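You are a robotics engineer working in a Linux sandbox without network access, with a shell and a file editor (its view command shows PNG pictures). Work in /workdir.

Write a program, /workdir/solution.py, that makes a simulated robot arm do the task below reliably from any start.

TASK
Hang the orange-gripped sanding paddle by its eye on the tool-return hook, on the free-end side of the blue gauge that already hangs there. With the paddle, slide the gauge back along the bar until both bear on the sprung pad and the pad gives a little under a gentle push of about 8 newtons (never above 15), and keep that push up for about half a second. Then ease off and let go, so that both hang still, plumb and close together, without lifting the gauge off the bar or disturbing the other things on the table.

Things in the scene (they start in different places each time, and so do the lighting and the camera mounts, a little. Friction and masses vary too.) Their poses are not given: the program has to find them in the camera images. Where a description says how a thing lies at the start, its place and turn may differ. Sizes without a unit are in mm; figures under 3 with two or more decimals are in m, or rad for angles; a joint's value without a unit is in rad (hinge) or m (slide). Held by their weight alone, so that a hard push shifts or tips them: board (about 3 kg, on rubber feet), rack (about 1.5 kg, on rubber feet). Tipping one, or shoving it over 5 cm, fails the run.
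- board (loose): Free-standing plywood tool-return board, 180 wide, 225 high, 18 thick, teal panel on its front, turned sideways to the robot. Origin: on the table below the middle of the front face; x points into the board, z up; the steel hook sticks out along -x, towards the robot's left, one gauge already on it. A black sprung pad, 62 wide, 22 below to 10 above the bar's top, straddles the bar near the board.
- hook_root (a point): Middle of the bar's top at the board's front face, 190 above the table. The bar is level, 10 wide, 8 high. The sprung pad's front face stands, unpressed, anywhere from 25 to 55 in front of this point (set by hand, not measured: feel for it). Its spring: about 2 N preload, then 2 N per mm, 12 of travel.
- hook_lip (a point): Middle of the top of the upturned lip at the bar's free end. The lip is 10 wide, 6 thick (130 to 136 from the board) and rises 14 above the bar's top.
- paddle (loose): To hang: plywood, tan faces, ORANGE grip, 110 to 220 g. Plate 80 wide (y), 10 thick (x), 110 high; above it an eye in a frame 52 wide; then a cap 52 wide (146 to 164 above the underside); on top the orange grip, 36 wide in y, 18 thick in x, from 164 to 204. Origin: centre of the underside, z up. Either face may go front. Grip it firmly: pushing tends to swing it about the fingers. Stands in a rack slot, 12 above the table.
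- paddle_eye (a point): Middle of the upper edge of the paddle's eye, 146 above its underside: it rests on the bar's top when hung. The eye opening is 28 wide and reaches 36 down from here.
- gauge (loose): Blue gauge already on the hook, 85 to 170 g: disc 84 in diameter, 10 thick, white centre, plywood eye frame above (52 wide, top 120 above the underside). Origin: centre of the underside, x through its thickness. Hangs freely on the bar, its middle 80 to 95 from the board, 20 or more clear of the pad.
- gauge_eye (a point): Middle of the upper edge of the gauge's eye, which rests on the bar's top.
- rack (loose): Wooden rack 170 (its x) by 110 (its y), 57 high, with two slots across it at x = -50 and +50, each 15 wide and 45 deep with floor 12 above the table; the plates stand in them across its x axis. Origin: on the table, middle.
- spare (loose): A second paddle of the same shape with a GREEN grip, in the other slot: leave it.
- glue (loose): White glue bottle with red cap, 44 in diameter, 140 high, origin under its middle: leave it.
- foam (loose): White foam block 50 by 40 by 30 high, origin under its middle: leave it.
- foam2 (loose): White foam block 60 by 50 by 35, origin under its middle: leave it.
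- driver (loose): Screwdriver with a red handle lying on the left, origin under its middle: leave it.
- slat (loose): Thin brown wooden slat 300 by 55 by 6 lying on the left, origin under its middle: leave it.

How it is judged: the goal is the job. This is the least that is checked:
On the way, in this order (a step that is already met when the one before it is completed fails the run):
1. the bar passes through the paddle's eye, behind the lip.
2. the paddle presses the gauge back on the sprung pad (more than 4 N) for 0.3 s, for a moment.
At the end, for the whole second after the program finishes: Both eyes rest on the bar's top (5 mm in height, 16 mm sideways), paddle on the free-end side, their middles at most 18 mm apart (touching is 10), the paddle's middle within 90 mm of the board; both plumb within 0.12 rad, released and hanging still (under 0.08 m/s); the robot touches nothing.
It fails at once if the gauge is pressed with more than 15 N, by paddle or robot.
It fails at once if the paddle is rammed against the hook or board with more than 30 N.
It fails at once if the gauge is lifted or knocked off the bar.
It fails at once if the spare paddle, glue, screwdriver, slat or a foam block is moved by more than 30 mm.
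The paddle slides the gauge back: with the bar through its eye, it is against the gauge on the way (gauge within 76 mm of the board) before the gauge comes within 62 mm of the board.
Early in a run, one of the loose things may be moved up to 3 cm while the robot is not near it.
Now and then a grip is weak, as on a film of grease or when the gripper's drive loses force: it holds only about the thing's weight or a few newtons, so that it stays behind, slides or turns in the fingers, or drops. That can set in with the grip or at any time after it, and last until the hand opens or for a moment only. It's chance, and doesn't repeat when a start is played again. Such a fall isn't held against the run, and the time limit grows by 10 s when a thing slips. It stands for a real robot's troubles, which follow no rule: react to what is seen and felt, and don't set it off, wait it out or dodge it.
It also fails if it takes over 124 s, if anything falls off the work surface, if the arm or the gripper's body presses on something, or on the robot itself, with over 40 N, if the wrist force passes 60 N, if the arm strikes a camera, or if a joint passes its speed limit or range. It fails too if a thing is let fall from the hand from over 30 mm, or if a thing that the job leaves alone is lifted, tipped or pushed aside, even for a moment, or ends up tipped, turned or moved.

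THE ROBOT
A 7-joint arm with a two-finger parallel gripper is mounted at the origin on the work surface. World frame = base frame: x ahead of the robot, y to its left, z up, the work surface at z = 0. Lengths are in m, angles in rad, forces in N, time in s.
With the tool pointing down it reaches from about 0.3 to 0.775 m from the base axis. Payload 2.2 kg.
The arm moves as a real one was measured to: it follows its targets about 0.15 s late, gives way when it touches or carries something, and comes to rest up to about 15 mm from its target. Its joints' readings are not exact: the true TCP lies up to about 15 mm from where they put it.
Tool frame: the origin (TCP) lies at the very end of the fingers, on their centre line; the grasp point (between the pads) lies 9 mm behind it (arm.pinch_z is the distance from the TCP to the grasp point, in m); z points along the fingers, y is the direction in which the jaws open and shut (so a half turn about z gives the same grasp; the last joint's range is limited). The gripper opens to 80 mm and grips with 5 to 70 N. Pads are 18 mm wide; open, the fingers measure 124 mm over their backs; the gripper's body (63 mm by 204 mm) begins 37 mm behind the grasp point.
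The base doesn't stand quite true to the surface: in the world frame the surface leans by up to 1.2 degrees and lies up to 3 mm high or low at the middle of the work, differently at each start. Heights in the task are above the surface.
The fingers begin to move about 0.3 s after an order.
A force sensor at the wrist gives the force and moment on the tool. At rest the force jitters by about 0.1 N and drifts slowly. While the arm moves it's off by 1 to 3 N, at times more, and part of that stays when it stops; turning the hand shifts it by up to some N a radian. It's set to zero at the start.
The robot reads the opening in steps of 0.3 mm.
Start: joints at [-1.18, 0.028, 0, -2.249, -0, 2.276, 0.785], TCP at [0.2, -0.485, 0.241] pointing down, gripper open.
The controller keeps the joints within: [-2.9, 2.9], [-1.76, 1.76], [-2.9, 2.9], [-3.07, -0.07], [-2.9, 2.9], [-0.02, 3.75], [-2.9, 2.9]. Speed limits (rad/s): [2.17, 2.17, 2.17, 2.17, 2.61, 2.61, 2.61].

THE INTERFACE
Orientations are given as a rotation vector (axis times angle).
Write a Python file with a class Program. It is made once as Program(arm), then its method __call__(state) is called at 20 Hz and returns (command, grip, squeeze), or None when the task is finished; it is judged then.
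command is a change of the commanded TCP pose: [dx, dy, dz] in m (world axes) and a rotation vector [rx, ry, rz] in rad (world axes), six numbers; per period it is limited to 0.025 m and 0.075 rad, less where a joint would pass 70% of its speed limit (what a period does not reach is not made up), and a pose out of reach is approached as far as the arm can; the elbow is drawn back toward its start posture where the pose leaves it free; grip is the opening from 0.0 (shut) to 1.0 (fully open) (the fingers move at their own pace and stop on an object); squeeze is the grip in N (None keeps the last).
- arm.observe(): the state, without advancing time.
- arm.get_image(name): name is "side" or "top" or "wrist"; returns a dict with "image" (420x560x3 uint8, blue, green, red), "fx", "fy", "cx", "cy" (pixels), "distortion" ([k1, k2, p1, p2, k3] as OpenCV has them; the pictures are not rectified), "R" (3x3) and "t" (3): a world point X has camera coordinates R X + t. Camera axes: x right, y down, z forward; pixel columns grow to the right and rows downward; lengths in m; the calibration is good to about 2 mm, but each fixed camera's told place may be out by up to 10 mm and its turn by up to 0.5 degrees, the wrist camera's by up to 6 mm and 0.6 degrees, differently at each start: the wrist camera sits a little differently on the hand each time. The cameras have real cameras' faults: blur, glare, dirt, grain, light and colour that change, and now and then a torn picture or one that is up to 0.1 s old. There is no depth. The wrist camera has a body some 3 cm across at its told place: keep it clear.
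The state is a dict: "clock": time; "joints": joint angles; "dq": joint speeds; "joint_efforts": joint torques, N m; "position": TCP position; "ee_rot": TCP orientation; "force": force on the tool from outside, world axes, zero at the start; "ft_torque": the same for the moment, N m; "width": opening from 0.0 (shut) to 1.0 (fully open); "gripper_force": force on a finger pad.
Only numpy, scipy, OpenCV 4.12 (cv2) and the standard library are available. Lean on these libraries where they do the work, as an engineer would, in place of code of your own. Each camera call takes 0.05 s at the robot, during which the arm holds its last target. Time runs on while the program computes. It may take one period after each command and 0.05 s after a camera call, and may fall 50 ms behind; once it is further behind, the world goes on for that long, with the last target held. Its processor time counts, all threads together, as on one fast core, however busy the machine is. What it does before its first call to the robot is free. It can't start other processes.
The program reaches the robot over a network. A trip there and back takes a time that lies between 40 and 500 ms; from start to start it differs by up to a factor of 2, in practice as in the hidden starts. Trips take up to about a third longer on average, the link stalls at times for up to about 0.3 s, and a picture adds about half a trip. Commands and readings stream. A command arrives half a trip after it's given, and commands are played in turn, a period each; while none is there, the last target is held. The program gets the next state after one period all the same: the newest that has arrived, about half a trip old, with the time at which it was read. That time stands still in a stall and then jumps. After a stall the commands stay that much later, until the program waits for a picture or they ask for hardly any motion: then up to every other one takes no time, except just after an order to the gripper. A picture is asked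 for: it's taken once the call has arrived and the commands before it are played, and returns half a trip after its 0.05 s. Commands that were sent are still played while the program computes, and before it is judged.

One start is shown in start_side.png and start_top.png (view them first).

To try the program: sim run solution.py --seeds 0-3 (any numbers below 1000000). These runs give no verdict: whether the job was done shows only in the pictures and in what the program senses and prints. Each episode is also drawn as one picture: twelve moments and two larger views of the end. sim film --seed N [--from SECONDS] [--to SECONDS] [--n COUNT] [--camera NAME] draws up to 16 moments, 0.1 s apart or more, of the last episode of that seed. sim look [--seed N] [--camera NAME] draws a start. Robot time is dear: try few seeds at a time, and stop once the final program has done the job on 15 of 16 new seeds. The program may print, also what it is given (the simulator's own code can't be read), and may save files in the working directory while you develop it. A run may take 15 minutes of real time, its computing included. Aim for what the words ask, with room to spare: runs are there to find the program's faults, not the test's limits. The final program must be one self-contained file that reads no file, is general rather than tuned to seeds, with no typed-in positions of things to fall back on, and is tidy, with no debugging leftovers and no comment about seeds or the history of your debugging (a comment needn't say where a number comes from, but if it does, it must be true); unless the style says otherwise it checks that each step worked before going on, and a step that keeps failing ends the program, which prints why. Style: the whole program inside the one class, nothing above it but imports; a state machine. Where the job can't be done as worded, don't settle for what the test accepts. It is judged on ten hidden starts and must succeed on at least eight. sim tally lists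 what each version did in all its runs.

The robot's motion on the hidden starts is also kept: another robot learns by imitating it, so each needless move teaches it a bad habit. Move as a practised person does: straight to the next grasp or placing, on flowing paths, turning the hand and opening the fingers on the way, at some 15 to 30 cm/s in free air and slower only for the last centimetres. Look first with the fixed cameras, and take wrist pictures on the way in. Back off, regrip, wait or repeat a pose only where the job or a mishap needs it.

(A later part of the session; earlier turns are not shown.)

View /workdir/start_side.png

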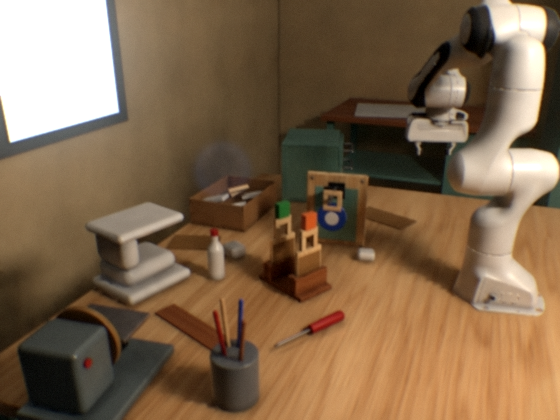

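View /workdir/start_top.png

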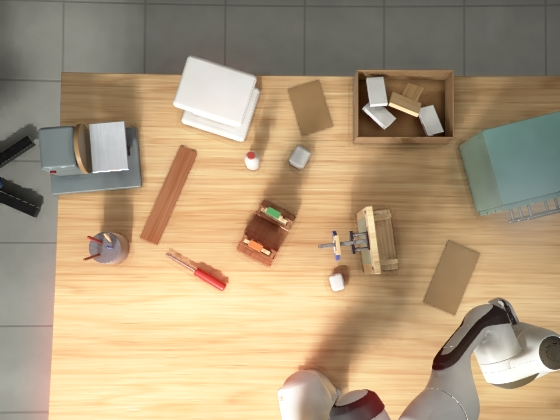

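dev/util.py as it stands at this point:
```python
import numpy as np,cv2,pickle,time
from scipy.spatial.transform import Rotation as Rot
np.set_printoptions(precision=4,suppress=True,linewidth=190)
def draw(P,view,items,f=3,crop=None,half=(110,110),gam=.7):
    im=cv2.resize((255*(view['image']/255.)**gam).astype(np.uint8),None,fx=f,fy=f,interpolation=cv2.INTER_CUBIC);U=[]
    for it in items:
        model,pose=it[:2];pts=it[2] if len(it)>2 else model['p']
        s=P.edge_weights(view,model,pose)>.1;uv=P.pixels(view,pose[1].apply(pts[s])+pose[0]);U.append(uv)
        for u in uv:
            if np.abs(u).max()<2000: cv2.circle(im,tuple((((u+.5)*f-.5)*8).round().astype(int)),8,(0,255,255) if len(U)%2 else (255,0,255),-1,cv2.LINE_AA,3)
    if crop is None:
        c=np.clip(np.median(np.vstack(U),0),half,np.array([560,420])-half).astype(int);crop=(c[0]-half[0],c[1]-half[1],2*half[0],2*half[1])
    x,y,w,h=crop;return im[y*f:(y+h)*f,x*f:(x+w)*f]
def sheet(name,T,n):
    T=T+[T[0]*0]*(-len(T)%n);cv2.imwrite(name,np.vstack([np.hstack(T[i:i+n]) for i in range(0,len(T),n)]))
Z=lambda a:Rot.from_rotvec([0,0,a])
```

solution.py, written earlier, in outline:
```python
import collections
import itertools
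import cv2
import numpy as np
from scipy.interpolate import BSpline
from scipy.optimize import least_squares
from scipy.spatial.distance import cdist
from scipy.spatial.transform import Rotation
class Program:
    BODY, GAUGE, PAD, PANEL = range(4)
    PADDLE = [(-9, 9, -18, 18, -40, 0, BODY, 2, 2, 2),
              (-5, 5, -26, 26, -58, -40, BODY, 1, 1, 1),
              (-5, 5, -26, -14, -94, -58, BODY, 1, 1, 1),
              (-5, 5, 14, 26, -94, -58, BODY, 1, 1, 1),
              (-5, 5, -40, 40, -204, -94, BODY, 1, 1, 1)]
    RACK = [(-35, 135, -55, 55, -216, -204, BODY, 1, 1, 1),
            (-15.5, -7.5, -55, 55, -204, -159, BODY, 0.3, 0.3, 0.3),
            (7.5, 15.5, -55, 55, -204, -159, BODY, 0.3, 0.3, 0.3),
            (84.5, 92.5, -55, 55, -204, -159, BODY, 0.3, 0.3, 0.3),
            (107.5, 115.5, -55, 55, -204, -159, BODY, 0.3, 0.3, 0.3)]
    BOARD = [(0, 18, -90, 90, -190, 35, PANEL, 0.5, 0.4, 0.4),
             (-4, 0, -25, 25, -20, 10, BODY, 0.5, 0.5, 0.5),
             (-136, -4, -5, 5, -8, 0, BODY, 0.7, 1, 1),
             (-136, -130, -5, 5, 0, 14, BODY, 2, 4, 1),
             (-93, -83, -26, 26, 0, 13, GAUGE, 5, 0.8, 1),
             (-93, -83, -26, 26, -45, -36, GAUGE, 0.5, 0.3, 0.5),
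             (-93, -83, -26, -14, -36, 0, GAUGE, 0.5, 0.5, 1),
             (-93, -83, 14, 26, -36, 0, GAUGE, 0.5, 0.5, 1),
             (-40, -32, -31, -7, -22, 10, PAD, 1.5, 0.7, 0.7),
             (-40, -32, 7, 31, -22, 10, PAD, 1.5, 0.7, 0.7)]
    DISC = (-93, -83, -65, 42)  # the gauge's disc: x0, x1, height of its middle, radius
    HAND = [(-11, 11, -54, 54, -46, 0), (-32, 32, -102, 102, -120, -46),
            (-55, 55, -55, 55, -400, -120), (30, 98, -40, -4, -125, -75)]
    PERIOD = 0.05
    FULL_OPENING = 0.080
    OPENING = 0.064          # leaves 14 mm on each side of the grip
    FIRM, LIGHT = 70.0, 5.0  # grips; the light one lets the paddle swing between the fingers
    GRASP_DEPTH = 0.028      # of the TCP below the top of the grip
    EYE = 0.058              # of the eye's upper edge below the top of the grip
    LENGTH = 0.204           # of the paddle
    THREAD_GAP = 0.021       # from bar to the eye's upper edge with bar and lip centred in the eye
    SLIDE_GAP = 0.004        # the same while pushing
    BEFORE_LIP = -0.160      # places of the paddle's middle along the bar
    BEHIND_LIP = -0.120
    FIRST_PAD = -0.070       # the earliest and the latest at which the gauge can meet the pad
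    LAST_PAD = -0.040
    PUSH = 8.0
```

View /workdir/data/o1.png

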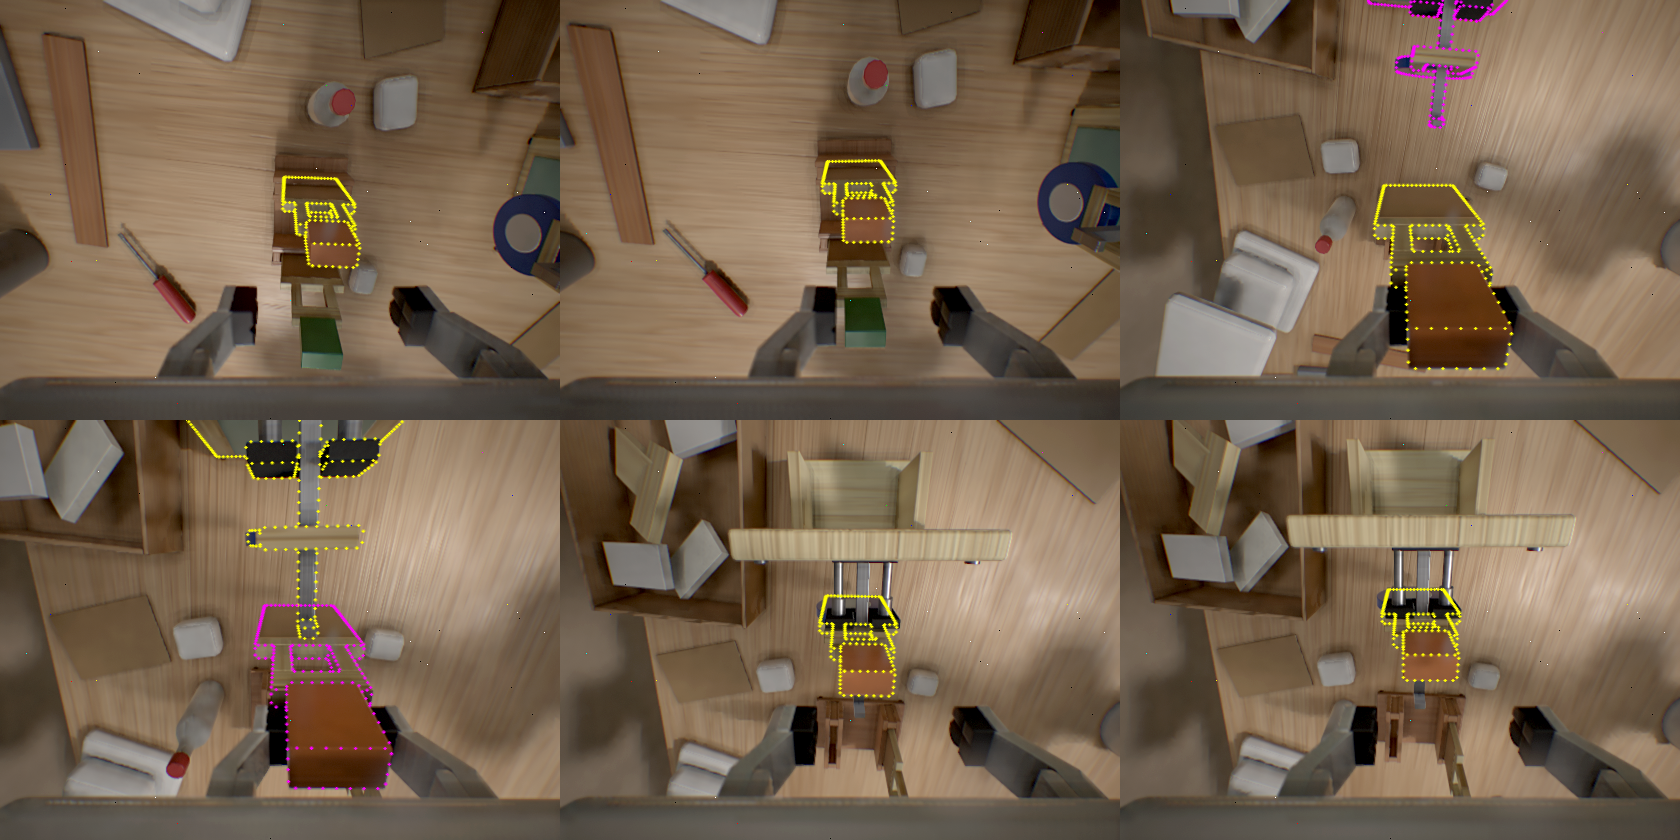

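```bash
cd /workdir && ls -t data/r*.pkl | head -30; cat > /tmp/a.py <<'E'
import sys,glob,os;sys.path[:0]=['dev','.']
from util import *
from solution import Program
for f in sorted(glob.glob('data/r*.pkl'),key=os.path.getmtime):
    try: log,pics,ev=pickle.load(open(f,'rb'))
    except Exception as e: continue
    g=[l['st']['gripper_force'] for l in log if l['state'] in('carry','sight_hook','line_up','thread','push')]
    hk=[x[1][2][1] for p in pics for x in p['fits'] if x[0]=='hook']
    ins=[(p,x) for p in pics if p['state']=='inspect' for x in p['fits']]
    pu=[l['eye'][0] for l in log if l['state']=='push']
    if not pu or not ins: continue
    p,x=ins[0];pl,ro=Program.relative(p['board'],x[1][1]);eye=pl+ro.apply([0,0,-.058]);ray=p['board'][1].inv().apply(Program.ray(p['view'],x[1][1][0]));eye-=ray*eye[2]/ray[2]
    print(f,'g',np.percentile(g,[5,50,95]).round(),'home by vision',(np.array(hk)*1000-55).round(1),'pushed %.1f'%(pu[-1]*1000),'seen %.1f'%(eye[0]*1000))
log,pics,ev=pickle.load(open('data/r24961.pkl','rb'))
p=pics[-1];print(p['fits'][0][1][1][0],p['fits'][0][1][1][1].as_matrix().round(2),p['board'][0],p['st']['joints'])
log,pics,ev=pickle.load(open('data/r25983.pkl','rb'))
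print([(round(l['st']['clock'],1),round(l['st']['gripper_force'])) for l in log[::6] if 9.5<l['st']['clock']<21])
E
python3 /tmp/a.py
```

```text
data/r25983.pkl
data/r24961.pkl
data/r23308.pkl
data/r22365.pkl
data/r21413.pkl
data/r18909.pkl
data/r18911.pkl
data/r15488.pkl
data/r15490.pkl
data/r15489.pkl
data/r15491.pkl
data/r12151.pkl
data/r12121.pkl
data/r11711.pkl
data/r11716.pkl
data/r11718.pkl
data/r11709.pkl
data/r8186.pkl
data/r8184.pkl
data/r8183.pkl
data/r8185.pkl
data/r7414.pkl
data/r8185.pkl g [69. 69. 69.] home by vision [-65.9 -66. ] pushed -64.1 seen -65.3
data/r8183.pkl g [69. 69. 69.] home by vision [-54.9 -52.1] pushed -39.6 seen -41.5
data/r8184.pkl g [70. 70. 70.] home by vision [-62.6 -60.7] pushed -51.3 seen -52.7
data/r8186.pkl g [69. 69. 69.] home by vision [-50.2 -56.2] pushed -37.3 seen -36.0
data/r15491.pkl g [69. 69. 69.] home by vision [-66.1 -60.5] pushed -56.9 seen -58.8
data/r15489.pkl g [69. 69. 69.] home by vision [-64.5 -67.1] pushed -63.9 seen -65.2
data/r15490.pkl g [69. 69. 70.] home by vision [-57.  -53.3] pushed -49.4 seen -51.1
data/r15488.pkl g [69. 70. 70.] home by vision [-63.6 -53. ] pushed -48.3 seen -51.2
data/r22365.pkl g [67. 69. 70.] home by vision [-56.8 -48.6] pushed -36.3 seen -46.7
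data/r23308.pkl g [28. 70. 70.] home by vision [-65.4 -62.9] pushed -59.5 seen -65.3
data/r25983.pkl g [56. 61. 70.] home by vision [-67.  -68.4] pushed -63.1 seen -69.8
[0.1898 0.0454 0.0084] [[ 0.04 -0.39 -0.92]
 [-0.01 -0.92  0.39]
 [-1.   -0.   -0.04]] [ 0.4823 -0.1937  0.2018] [-0.148  -0.3127  0.0036 -2.4061 -0.0002  2.0967  1.9026]
[(9.6, 0), (9.9, 0), (10.2, 0), (10.5, 0), (10.8, 62), (11.1, 61), (11.4, 61), (11.7, 61), (12.0, 61), (12.3, 61), (12.6, 61), (12.9, 61), (13.2, 61), (14.2, 61), (14.5, 61), (14.8, 61), (15.1, 61), (15.9, 61), (16.2, 61), (16.5, 61), (16.8, 61), (17.1, 61), (17.4, 61), (17.7, 61), (18.0, 61), (18.3, 61), (18.6, 61), (18.9, 61), (19.2, 61), (19.5, 61), (19.8, 61), (20.1, 70), (20.4, 70), (20.7, 70)]
```

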